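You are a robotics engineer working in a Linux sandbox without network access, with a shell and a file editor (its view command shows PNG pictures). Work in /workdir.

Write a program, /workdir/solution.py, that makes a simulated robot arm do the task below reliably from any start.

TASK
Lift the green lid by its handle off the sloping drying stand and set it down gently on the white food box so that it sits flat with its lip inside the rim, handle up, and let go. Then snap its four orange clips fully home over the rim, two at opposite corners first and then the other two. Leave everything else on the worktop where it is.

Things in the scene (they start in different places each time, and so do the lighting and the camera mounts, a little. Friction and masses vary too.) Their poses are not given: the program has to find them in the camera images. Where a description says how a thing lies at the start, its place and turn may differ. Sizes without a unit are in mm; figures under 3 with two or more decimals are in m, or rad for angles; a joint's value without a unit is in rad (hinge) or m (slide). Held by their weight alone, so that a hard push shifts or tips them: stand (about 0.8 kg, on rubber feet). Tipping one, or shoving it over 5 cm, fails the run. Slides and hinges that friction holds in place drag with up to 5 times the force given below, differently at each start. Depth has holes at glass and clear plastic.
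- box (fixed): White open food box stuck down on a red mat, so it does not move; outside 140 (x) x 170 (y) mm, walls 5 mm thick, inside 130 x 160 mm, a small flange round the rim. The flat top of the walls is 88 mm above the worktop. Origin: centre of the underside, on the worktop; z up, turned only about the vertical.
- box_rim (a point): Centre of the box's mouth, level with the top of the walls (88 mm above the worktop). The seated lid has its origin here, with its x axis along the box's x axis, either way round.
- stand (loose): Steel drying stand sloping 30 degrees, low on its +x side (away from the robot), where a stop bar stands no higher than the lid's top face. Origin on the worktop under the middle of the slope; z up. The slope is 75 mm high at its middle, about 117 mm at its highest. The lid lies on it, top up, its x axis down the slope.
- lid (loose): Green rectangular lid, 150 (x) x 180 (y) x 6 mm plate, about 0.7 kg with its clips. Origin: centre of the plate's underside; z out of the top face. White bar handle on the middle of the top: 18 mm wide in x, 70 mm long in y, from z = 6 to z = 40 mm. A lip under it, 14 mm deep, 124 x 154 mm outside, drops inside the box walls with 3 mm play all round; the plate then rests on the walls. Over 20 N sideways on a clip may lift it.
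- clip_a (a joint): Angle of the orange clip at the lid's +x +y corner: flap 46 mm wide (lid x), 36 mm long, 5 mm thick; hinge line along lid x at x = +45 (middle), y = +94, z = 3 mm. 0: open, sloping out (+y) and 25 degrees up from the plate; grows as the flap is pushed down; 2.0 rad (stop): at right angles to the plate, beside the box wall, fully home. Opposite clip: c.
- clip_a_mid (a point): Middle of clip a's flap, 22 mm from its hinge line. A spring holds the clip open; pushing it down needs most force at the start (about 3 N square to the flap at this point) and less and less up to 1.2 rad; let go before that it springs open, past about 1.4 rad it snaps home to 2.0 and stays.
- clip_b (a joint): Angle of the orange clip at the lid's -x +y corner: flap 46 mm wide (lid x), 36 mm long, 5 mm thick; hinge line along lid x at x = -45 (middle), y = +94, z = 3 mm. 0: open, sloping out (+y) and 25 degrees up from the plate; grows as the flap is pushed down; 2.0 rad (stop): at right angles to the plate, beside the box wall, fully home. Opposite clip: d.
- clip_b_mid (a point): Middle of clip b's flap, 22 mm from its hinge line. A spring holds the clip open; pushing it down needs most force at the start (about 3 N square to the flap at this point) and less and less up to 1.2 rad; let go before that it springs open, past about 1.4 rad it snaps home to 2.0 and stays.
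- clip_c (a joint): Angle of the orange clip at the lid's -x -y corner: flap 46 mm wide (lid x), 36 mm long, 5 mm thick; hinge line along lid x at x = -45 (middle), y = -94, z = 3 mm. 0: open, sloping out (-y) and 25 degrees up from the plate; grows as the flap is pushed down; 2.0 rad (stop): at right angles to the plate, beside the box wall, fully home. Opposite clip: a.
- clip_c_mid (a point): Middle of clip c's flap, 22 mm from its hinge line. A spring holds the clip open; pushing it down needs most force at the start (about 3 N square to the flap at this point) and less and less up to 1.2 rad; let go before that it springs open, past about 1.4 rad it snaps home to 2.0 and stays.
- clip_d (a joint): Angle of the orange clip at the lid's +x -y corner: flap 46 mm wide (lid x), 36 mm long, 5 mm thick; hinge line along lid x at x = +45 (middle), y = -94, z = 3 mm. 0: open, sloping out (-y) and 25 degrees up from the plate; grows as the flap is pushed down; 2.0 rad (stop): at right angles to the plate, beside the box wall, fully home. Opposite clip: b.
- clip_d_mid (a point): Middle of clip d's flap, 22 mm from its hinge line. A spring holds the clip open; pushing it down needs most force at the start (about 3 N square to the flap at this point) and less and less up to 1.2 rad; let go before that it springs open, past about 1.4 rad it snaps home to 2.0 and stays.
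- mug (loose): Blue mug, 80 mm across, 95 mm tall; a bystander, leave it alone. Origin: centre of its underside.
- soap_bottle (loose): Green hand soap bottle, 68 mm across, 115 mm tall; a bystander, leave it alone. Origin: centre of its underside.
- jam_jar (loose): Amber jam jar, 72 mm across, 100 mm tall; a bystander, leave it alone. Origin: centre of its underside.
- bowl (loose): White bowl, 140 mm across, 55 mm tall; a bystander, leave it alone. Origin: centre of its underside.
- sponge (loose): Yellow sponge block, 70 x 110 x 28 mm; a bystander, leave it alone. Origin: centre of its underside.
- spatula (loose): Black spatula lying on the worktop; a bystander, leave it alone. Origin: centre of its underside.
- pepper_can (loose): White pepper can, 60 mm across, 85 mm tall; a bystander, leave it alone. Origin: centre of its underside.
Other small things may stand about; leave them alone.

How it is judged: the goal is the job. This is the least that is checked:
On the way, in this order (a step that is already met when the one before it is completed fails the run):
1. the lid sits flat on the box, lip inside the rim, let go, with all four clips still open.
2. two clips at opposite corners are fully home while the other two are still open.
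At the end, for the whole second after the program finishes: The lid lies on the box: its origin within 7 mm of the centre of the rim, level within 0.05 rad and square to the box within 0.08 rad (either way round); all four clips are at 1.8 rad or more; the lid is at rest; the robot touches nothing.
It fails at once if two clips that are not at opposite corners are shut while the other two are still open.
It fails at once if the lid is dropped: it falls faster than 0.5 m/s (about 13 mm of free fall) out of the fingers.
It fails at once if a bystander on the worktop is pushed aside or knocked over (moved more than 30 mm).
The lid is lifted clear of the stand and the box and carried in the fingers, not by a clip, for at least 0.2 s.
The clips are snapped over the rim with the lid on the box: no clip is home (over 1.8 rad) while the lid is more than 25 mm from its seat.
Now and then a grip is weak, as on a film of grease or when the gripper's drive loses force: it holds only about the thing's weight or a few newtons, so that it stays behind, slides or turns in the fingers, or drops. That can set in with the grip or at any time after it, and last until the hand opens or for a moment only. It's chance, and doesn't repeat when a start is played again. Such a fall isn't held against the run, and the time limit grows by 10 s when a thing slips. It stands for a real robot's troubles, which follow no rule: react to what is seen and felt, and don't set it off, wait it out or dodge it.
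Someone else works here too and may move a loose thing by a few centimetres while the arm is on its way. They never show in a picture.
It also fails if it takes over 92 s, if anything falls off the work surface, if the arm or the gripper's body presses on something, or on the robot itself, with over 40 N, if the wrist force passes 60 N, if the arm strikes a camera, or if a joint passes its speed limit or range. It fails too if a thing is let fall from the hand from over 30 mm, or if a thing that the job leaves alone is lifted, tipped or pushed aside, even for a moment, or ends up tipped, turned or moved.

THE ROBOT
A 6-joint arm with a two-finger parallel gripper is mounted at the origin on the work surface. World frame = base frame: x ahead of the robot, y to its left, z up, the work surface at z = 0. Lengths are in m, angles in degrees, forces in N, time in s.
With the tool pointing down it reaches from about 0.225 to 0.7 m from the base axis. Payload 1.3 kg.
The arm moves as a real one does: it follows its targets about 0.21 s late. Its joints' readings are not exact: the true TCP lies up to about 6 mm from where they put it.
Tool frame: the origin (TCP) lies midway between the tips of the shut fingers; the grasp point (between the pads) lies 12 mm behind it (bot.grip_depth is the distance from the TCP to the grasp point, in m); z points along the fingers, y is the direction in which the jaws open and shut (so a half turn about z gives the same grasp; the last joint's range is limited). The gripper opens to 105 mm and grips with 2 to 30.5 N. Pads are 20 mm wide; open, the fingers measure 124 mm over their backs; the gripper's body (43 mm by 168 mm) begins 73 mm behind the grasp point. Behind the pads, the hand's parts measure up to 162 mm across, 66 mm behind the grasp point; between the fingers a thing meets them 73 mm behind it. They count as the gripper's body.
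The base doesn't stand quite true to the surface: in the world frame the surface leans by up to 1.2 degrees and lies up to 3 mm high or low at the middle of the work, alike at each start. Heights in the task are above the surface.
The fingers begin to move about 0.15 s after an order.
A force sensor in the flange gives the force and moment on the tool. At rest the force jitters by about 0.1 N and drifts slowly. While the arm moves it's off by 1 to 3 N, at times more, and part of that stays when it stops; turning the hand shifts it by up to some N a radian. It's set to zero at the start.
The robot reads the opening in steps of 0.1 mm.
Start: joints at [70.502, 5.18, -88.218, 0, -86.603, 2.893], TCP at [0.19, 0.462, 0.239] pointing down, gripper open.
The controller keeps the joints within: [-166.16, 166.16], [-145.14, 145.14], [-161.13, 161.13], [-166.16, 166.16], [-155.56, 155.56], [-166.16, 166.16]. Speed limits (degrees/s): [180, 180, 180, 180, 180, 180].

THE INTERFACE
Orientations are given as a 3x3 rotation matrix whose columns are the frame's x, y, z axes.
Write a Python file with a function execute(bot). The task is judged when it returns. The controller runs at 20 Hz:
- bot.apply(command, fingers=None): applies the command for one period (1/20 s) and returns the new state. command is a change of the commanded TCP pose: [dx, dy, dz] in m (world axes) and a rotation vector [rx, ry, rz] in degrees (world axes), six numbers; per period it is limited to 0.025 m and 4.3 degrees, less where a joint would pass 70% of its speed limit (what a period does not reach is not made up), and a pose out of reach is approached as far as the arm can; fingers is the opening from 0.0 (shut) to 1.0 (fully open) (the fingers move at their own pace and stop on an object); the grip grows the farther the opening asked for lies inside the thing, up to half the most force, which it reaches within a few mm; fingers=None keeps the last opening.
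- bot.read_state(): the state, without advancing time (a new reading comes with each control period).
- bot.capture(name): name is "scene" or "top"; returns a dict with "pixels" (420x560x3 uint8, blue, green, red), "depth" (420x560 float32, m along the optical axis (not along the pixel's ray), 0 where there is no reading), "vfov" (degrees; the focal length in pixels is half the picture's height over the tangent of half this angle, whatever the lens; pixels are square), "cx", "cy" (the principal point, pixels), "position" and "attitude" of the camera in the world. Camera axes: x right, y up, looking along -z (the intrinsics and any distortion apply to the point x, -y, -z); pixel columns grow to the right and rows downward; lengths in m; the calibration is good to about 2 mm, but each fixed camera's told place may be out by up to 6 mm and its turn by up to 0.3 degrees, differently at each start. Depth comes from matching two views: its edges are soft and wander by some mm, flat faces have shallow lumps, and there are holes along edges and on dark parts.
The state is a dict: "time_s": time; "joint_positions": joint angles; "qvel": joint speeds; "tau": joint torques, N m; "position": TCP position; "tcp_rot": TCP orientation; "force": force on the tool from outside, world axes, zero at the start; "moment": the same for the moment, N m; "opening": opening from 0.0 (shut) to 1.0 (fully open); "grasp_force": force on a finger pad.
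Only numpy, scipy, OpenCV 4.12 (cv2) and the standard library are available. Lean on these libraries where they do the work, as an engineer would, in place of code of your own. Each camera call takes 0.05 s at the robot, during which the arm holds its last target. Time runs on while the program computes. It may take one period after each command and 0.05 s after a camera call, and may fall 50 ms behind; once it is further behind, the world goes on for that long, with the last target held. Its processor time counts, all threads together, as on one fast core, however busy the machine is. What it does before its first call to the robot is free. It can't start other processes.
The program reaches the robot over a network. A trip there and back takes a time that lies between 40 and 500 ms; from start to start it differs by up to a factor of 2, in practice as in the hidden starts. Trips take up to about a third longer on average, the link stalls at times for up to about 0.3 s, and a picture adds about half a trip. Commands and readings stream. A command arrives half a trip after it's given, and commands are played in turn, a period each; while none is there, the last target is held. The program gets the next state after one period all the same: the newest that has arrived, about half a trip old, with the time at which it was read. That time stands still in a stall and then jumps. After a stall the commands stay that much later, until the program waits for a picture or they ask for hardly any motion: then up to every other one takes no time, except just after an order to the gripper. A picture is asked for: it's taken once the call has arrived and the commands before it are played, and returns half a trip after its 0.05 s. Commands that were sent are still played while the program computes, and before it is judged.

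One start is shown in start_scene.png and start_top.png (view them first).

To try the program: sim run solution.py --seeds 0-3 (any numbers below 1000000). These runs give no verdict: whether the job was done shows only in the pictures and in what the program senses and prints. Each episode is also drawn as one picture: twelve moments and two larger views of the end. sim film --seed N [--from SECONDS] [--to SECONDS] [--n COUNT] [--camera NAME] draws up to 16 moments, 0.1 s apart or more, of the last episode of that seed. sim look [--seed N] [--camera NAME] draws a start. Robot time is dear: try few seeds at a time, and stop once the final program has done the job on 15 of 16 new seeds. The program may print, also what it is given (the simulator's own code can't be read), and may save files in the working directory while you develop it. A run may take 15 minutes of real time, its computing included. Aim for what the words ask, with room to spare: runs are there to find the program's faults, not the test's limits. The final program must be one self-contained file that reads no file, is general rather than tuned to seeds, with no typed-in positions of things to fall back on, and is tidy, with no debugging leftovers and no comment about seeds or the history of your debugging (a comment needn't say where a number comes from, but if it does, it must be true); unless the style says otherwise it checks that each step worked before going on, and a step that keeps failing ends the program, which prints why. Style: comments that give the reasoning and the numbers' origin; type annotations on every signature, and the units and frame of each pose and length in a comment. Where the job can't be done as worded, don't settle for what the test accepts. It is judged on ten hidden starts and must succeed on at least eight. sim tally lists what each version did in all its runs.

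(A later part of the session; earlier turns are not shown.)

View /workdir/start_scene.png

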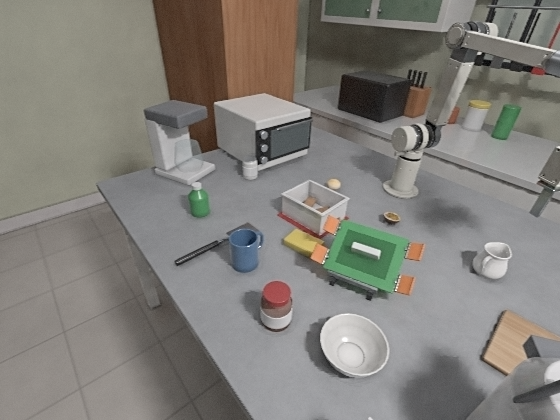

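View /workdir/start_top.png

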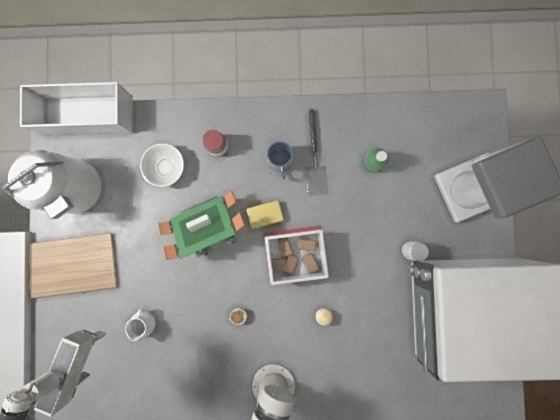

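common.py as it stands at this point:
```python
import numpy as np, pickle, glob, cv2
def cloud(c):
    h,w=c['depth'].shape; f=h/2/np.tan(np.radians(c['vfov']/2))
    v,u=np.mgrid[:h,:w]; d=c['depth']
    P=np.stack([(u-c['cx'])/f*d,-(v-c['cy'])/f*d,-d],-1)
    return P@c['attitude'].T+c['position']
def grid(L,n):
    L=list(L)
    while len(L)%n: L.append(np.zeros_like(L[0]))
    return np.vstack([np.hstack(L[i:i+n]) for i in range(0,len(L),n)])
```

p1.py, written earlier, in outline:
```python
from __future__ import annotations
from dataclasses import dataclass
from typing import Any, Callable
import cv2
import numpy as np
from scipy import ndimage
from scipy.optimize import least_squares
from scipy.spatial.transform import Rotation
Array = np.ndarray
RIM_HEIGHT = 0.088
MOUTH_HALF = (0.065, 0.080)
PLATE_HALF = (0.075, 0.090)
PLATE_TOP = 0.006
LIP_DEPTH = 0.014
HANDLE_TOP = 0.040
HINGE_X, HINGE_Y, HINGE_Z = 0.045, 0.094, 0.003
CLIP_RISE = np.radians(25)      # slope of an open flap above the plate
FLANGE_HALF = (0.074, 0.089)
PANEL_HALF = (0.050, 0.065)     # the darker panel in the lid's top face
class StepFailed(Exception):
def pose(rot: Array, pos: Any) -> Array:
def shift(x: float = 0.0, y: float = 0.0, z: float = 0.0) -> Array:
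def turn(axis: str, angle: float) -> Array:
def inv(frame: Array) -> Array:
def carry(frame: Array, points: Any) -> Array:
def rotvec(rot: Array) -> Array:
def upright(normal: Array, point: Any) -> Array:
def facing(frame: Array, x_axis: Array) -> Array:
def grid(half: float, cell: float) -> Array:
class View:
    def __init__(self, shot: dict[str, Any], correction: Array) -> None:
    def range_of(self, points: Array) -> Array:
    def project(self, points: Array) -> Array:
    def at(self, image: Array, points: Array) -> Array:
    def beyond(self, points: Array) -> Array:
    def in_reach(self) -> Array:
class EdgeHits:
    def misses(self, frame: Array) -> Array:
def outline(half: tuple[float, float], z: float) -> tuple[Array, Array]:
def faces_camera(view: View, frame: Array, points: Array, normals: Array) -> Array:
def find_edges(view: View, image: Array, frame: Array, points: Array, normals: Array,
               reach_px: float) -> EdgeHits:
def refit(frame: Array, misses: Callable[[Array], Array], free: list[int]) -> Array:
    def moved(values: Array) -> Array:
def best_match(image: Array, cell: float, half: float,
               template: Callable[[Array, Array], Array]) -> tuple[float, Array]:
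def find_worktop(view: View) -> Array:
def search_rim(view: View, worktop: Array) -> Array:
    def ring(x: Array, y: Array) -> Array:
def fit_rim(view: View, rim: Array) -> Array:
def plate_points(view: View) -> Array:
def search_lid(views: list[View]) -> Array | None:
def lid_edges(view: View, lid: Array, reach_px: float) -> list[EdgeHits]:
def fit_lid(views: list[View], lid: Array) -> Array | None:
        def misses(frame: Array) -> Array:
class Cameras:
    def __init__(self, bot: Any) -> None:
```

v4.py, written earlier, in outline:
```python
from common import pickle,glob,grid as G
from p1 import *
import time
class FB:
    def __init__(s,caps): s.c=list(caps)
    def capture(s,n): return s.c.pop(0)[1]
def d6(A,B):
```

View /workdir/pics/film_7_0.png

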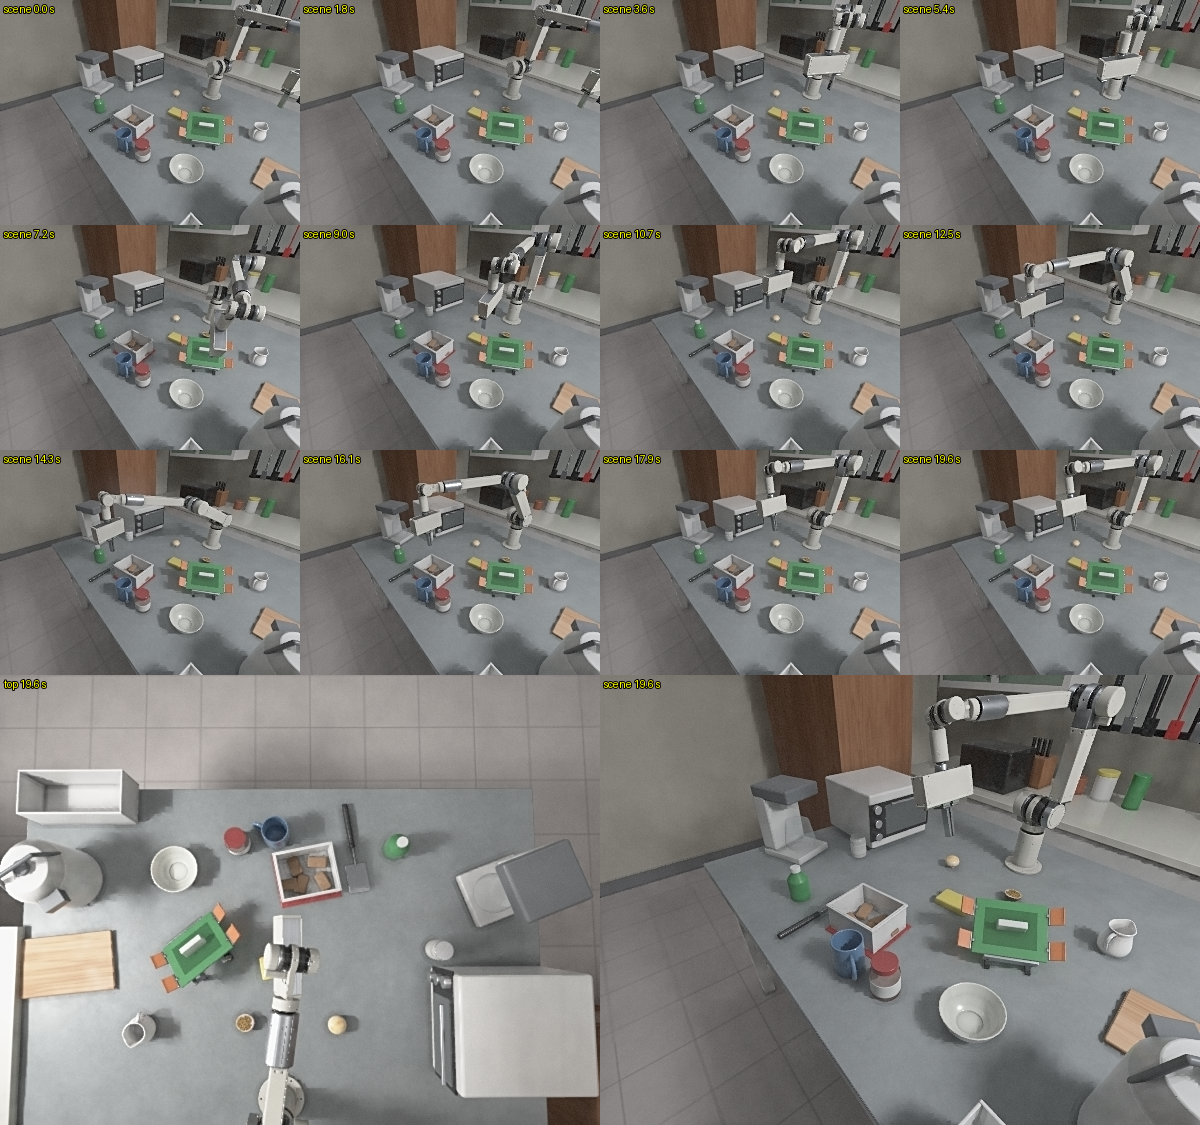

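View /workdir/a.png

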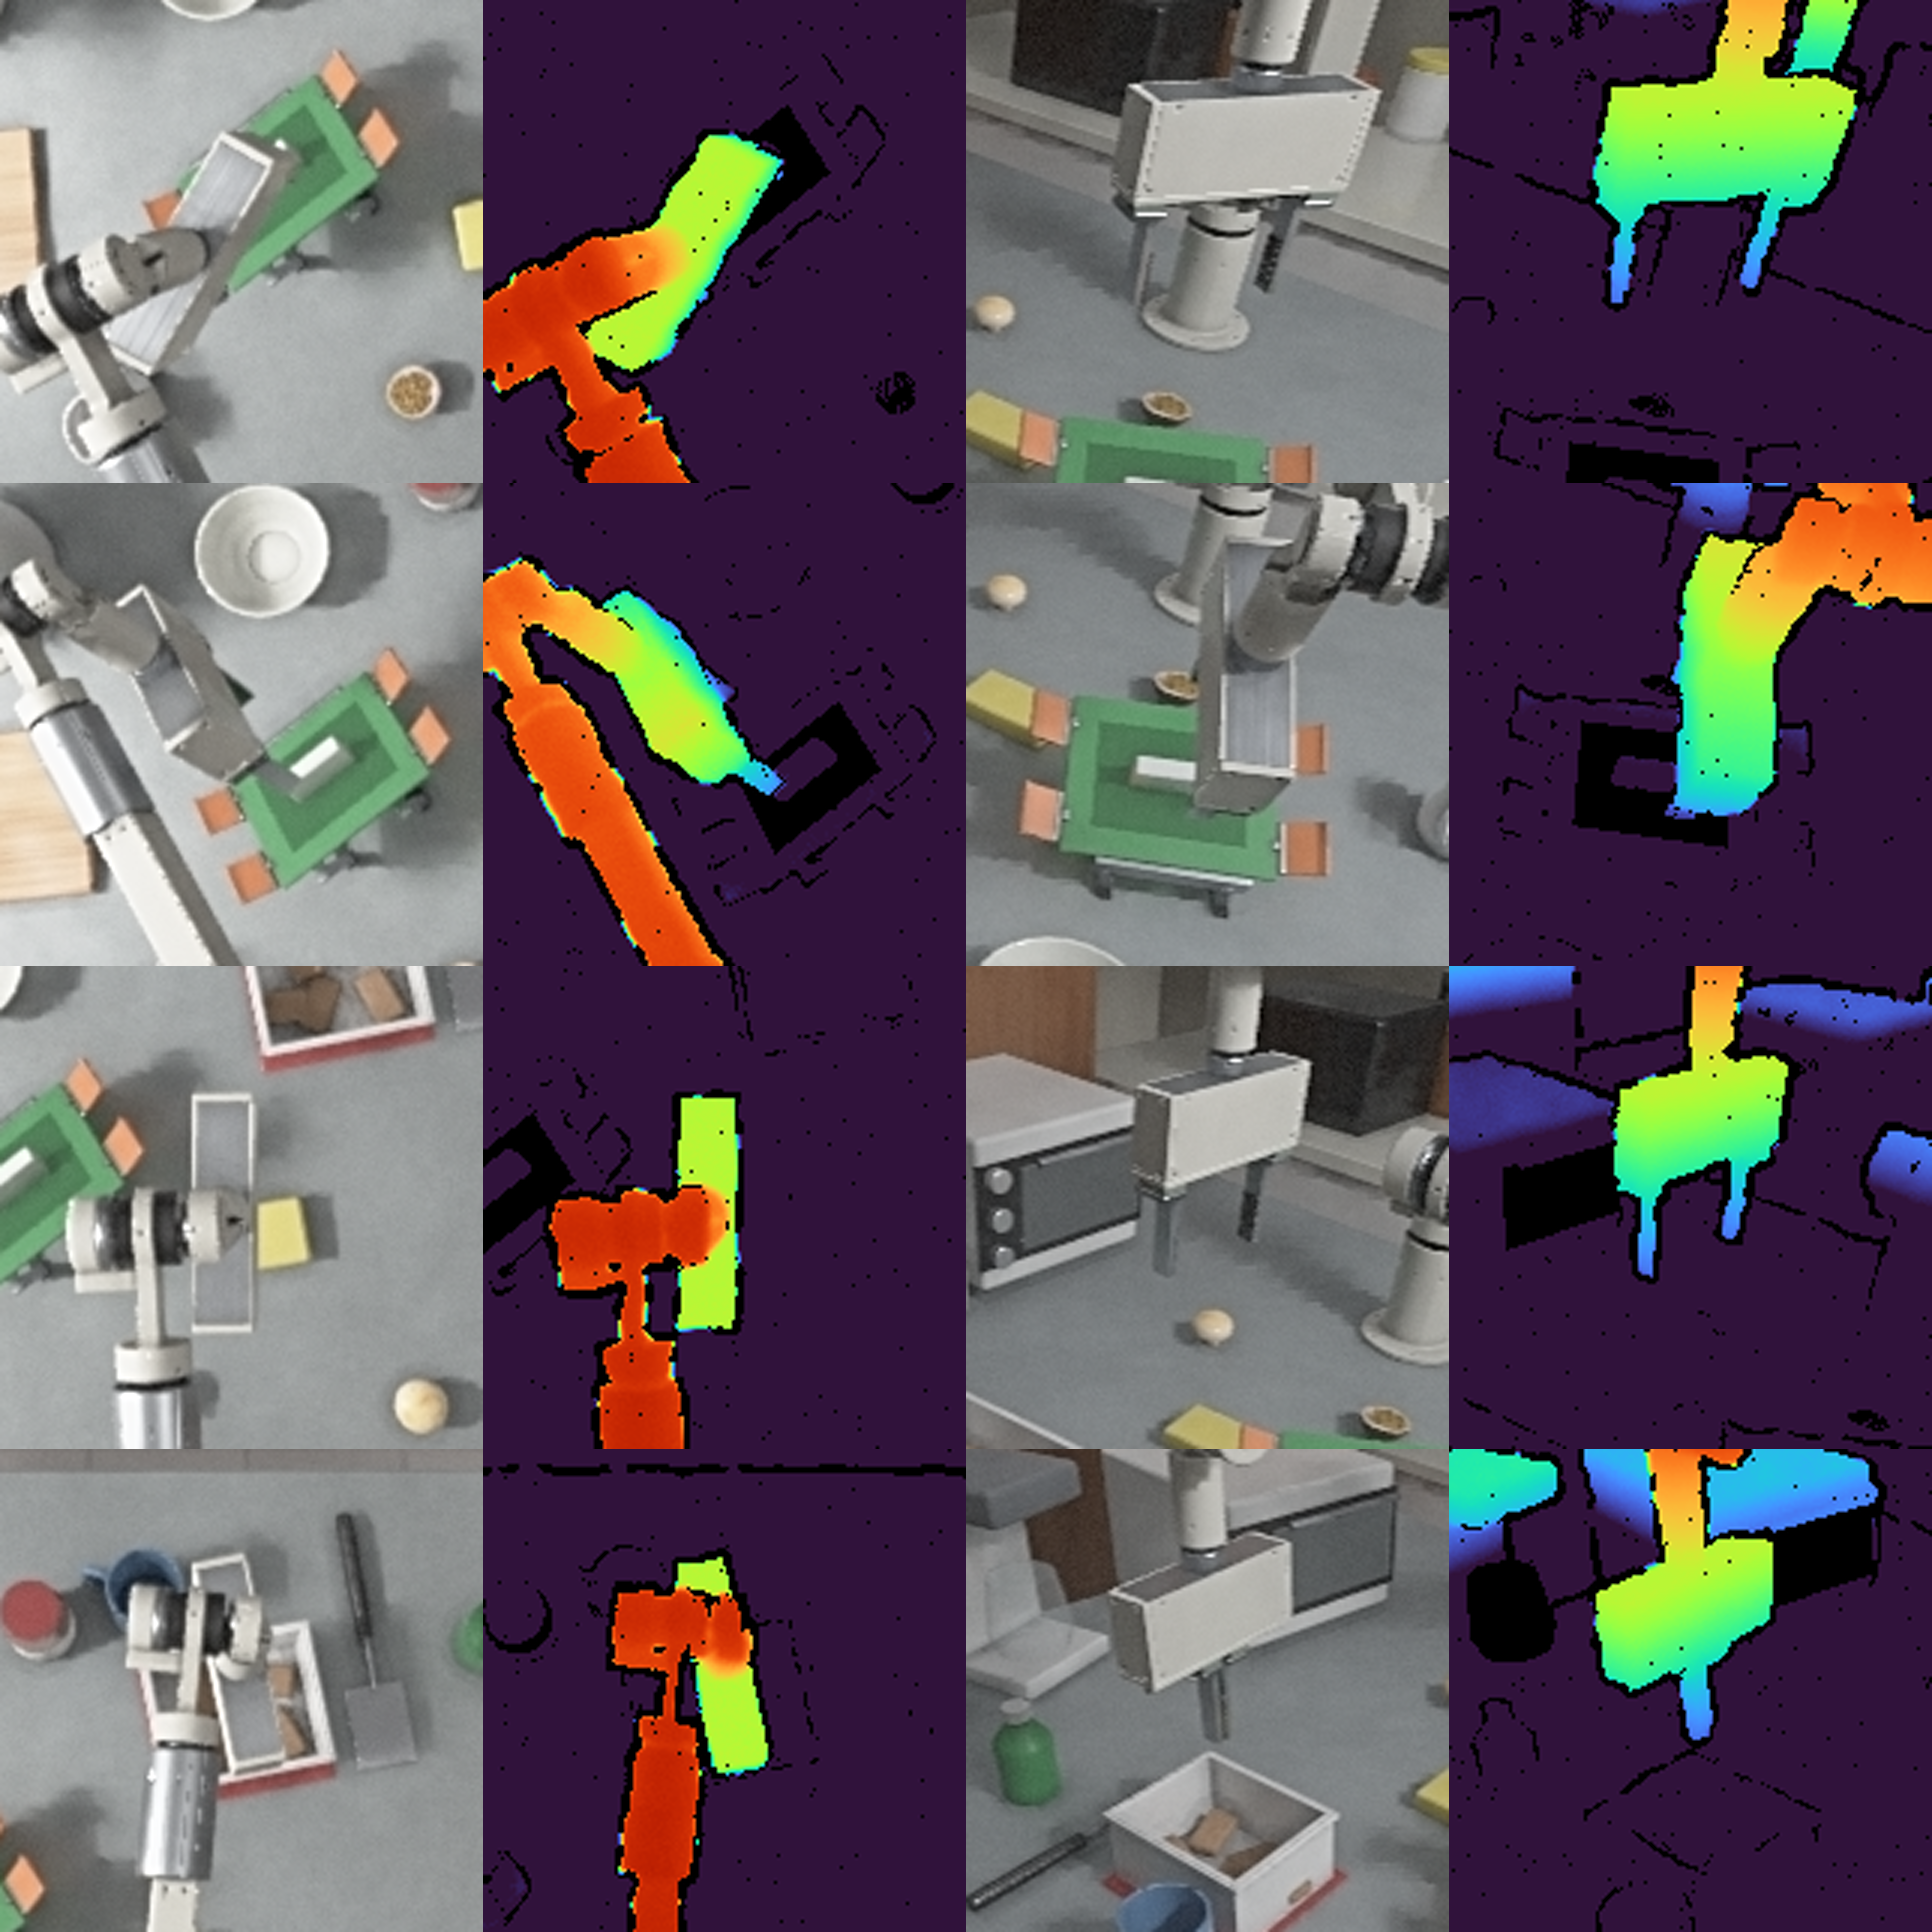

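```bash
cd /workdir; cat > kin.py <<'E'
from common import pickle
from p1 import *
np.set_printoptions(precision=4,suppress=True,linewidth=150)
d=pickle.load(open('data/r_217242498.pkl','rb'));S=[x[2] for x in d['st']]
q=np.radians([s['joint_positions'] for s in S]);P=np.array([s['position'] for s in S]);R=np.array([s['tcp_rot'] for s in S])
import itertools
best=[]
for sg in itertools.product((1,-1),repeat=6):
    r=Rotation.identity(len(q));Rs=[]
    for k,a in enumerate('zyyzyz'): r=r*Rotation.from_euler(a,sg[k]*q[:,k]);Rs.append(r.as_matrix())
    E=np.einsum('nji,njk->nik',Rs[-1],R);best.append((E.std(0).max(),sg,E[0],Rs))
best.sort(key=lambda x:x[0]);print([b[:2] for b in best[:3]]);print(best[0][2])
Rs=best[0][3]
A=np.concatenate([np.tile(np.eye(3)[:,2:],(len(q),1,1)),Rs[0][:,:,:2],Rs[1][:,:,[0,2]],Rs[2][:,:,[0,2]],Rs[3][:,:,:2],Rs[4][:,:,[0,2]],Rs[5][:,:,:2]],2)
x,res,rk,_=np.linalg.lstsq(A.reshape(-1,A.shape[2]),P.ravel(),rcond=None);print(x,rk,abs(A@x-P).max())
c=np.cumsum([x[0][:3] for x in d['st']],0)+P[0]
for i in range(0,75,3): print(S[i]['time_s'],c[i],P[i],S[i]['force'],S[i]['moment'])
E
python kin.py
cat > v6.py <<'E'
from common import pickle,glob,grid as G
from p1 import *
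from v4 import FB
d=pickle.load(open('data/r_217242498.pkl','rb'));C=Cameras(FB(d['caps']));L=[]
for n,c,s,i in d['caps'][2:14]:
    v=View(c,C.corrections[n]);T=pose(s['tcp_rot'],s['position']);P=carry(inv(T),v.points[v.valid]);P=P[(abs(P[:,0])<.06)&(abs(P[:,1])<.12)&(P[:,2]<.02)&(P[:,2]>-.22)]
    im=np.zeros((500,760,3),'u1')
    for g in range(0,500,20): im[g]=50
    for g in range(0,760,20): im[:,g]=50
    im[((P[:,2]+.22)*2000).astype(int),((P[:,0]+.06)*2000).astype(int)]=255
    im[((P[:,2]+.22)*2000).astype(int),((P[:,1]+.26)*2000).astype(int)]=(0,255,255)
    L.append(im)
cv2.imwrite('a.png',G([L[i] for i in(0,1,2,3,4,5,6,7,9)],3))
E
python v6.py
```

View /workdir/a.png

```text
[(np.float64(2.241918994169774e-16), (1, 1, -1, 1, -1, 1)), (np.float64(0.11739428267329116), (1, -1, 1, -1, -1, -1)), (np.float64(0.1551962660922331), (1, 1, -1, -1, -1, 1))]
[[-1. -0. -0.]
 [ 0. -1. -0.]
 [-0. -0.  1.]]
[ 0.2234  0.      0.01    0.      0.3287  0.      0.4705  0.     -0.0352  0.      0.2844  0.     -0.    ] 13 1.27675647831893e-15
1.5583 [0.1908 0.4619 0.2383] [0.1904 0.4623 0.2382] [-0.0698 -0.2273 -0.1931] [-0.0041  0.0011  0.0007]
1.7167 [0.1963 0.4556 0.2393] [0.1904 0.4623 0.2382] [ 0.1897 -0.0022  0.0198] [-0.0109 -0.0028  0.0083]
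1.8667 [0.2074 0.4429 0.2413] [0.1914 0.4619 0.2383] [-0.2246  0.2596 -0.6081] [ 0.0001  0.0174 -0.001 ]
2.0167 [0.2233 0.4248 0.2442] [0.1975 0.4562 0.2405] [-1.0014  1.0076 -0.3351] [ 0.041   0.0335 -0.009 ]
2.1667 [0.2428 0.4025 0.2478] [0.2083 0.4431 0.2421] [-0.7781  0.9244 -0.7009] [ 0.0342  0.017  -0.0111]
2.3167 [0.265  0.3771 0.2518] [0.2238 0.4252 0.2448] [-0.535   1.0548  0.3179] [0.0138 0.0269 0.0042]
2.4667 [0.2889 0.3499 0.2562] [0.2429 0.4037 0.2483] [-0.2595  0.8775 -0.2847] [0.0213 0.0064 0.0062]
2.6167 [0.3134 0.3218 0.2606] [0.2647 0.379  0.2523] [-0.1949  0.6597 -0.3529] [ 0.0302  0.0021 -0.0161]
2.7667 [0.3376 0.2942 0.265 ] [0.2882 0.3524 0.2566] [ 0.495   1.682  -1.1322] [ 0.019   0.0015 -0.0041]
2.9167 [0.3605 0.268  0.2692] [0.3124 0.3248 0.261 ] [ 0.747   0.8505 -0.5512] [ 0.0237 -0.0099 -0.0126]
3.0583 [0.381  0.2446 0.2729] [0.3342 0.2982 0.2636] [1.0949 0.5174 0.1683] [ 0.0149 -0.0432  0.0053]
3.2167 [0.3982 0.225  0.2761] [0.3572 0.2701 0.2677] [ 0.1735 -0.2145  0.3205] [-0.001  -0.0083 -0.0279]
3.3667 [0.411  0.2103 0.2784] [0.3773 0.2466 0.2737] [ 0.1465 -0.923  -0.2893] [-0.0249 -0.0068 -0.0051]
3.5167 [0.4185 0.2018 0.2798] [0.3942 0.2269 0.277 ] [ 0.611   0.5617 -0.786 ] [-0.0094 -0.0119 -0.0073]
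3.6667 [0.42 0.2  0.28] [0.4072 0.2122 0.2793] [ 0.2507  0.198  -0.1867] [ 0.005  -0.0098 -0.0053]
3.8167 [0.42 0.2  0.28] [0.4155 0.204  0.2801] [ 1.373  -0.2341 -0.0592] [-0.0291 -0.0414 -0.0024]
3.9667 [0.42 0.2  0.28] [0.4186 0.2011 0.2802] [ 0.0989  0.3019 -0.3567] [ 0.011  -0.0057 -0.0131]
4.1167 [0.42 0.2  0.28] [0.4195 0.2004 0.2802] [ 0.3457  0.4473 -0.1373] [ 0.0141 -0.0105 -0.0113]
4.2667 [0.42 0.2  0.28] [0.4198 0.2002 0.2803] [ 0.4946  0.6511 -0.1736] [ 0.0144 -0.0159  0.0007]
4.85 [0.4206 0.2006 0.2792] [0.4201 0.2    0.2803] [ 0.357   0.3672 -0.4208] [ 0.0188 -0.0123 -0.0089]
5.0 [0.4234 0.2031 0.2753] [0.4201 0.2    0.2803] [ 0.1029  0.3902 -0.3188] [ 0.0143  0.0074 -0.0032]
5.15 [0.4281 0.2075 0.2686] [0.421  0.2009 0.2792] [-0.6947 -0.3574 -0.2648] [-0.0013  0.0085 -0.0135]
5.3 [0.4343 0.2133 0.2597] [0.4237 0.2034 0.2754] [ 0.6411  0.0993 -0.5144] [-0.002  -0.0321 -0.0124]
5.45 [0.4417 0.22   0.2492] [0.4282 0.2075 0.2692] [-0.9048 -0.1327  0.4416] [ 0.0058  0.0029 -0.0041]
5.6 [0.4497 0.2275 0.2377] [0.4342 0.213  0.2609] [-1.8363  0.437   0.4182] [ 0.0254  0.0168 -0.0129]
```

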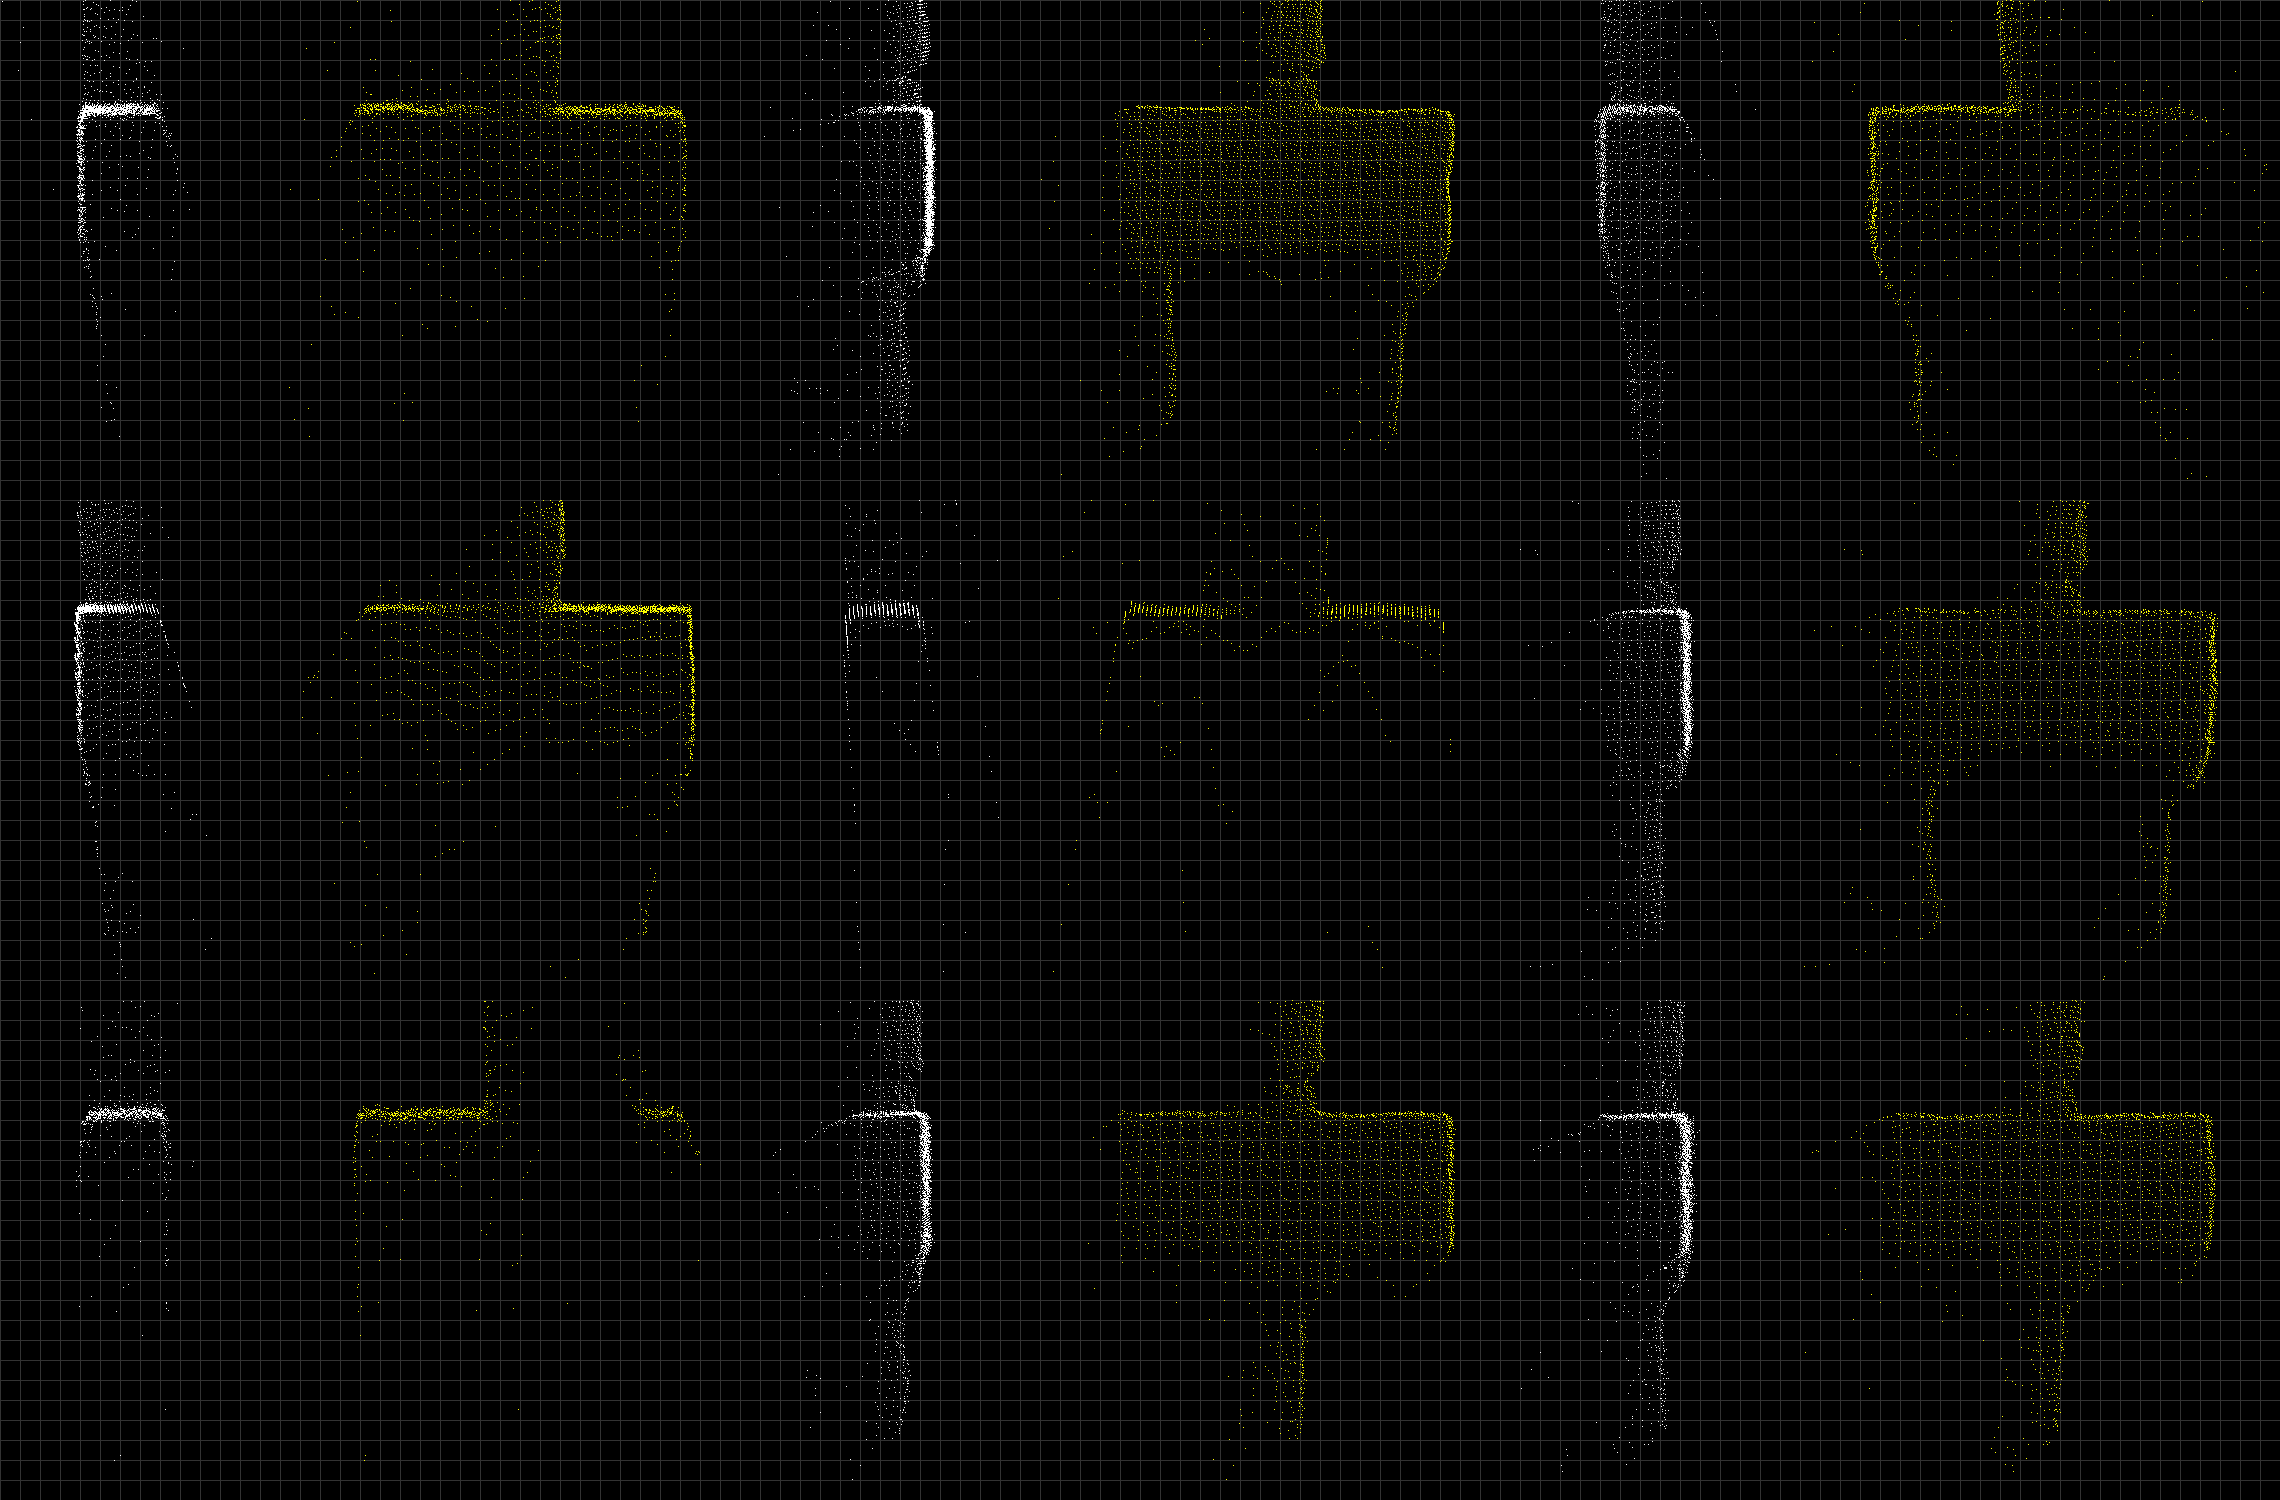

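```bash
cd /workdir; for s in $(seq 6 29); do sim look --seed $s --camera top >/dev/null; done; ls pics | head -40; python - <<'E'
from common import *
fs=sorted(glob.glob('pics/*top*'));print(cv2.imread(fs[0]).shape)
L=[]
for f in fs:
    im=cv2.resize(cv2.imread(f),(560,420))[90:400,110:450].copy();cv2.putText(im,f[5:],(5,300),0,.5,(0,255,255));L.append(im)
cv2.imwrite('a.png',grid(L,6))
E
```

View /workdir/a.png

```text
film_7_0.png
look_1.png
look_10.png
look_11.png
look_12.png
look_13.png
look_14.png
look_15.png
look_16.png
look_17.png
look_18.png
look_19.png
look_2.png
look_20.png
look_21.png
look_22.png
look_23.png
look_24.png
look_3.png
look_4.png
look_5.png
look_6.png
look_7.png
look_8.png
look_9.png
Traceback (most recent call last):
  File "<stdin>", line 2, in <module>
IndexError: list index out of range
```

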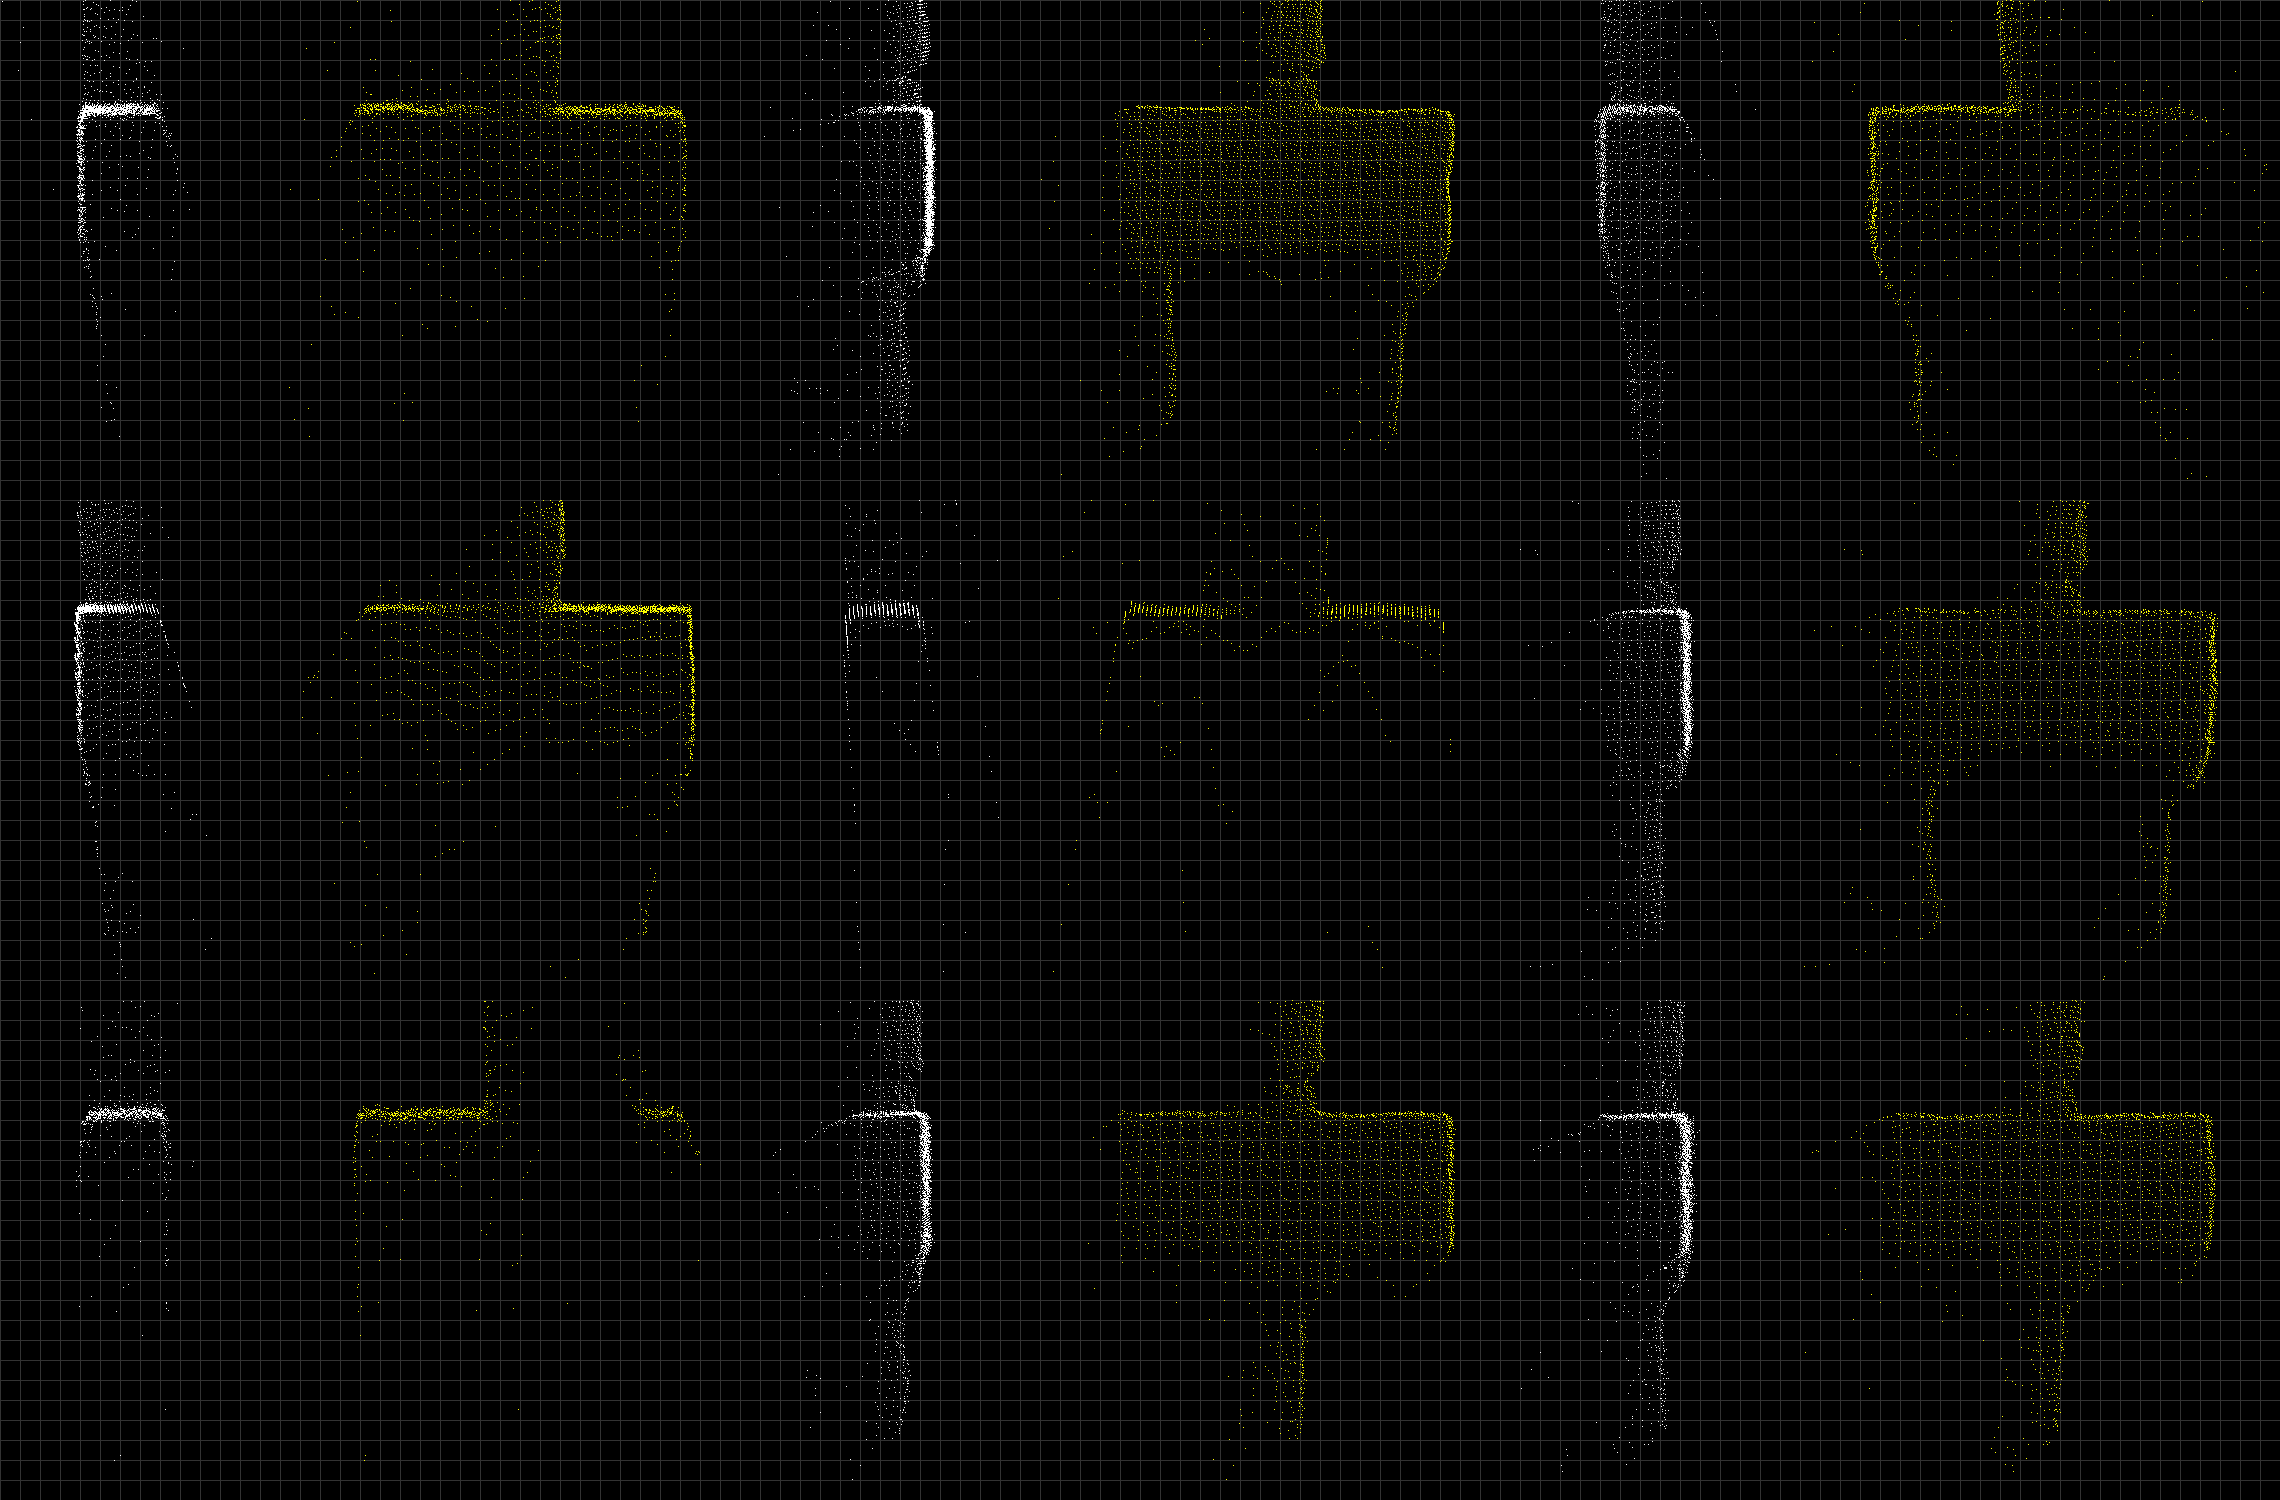

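```bash
cd /workdir; python - <<'E'
from common import *
L=[]
for i in range(1,25):
    im=cv2.resize(cv2.imread(f'pics/look_{i}.png'),(560,420))[90:400,110:450].copy();cv2.putText(im,str(i+5),(5,300),0,.6,(0,255,255));L.append(im)
cv2.imwrite('a.png',grid(L,6))
E
```

View /workdir/a.png

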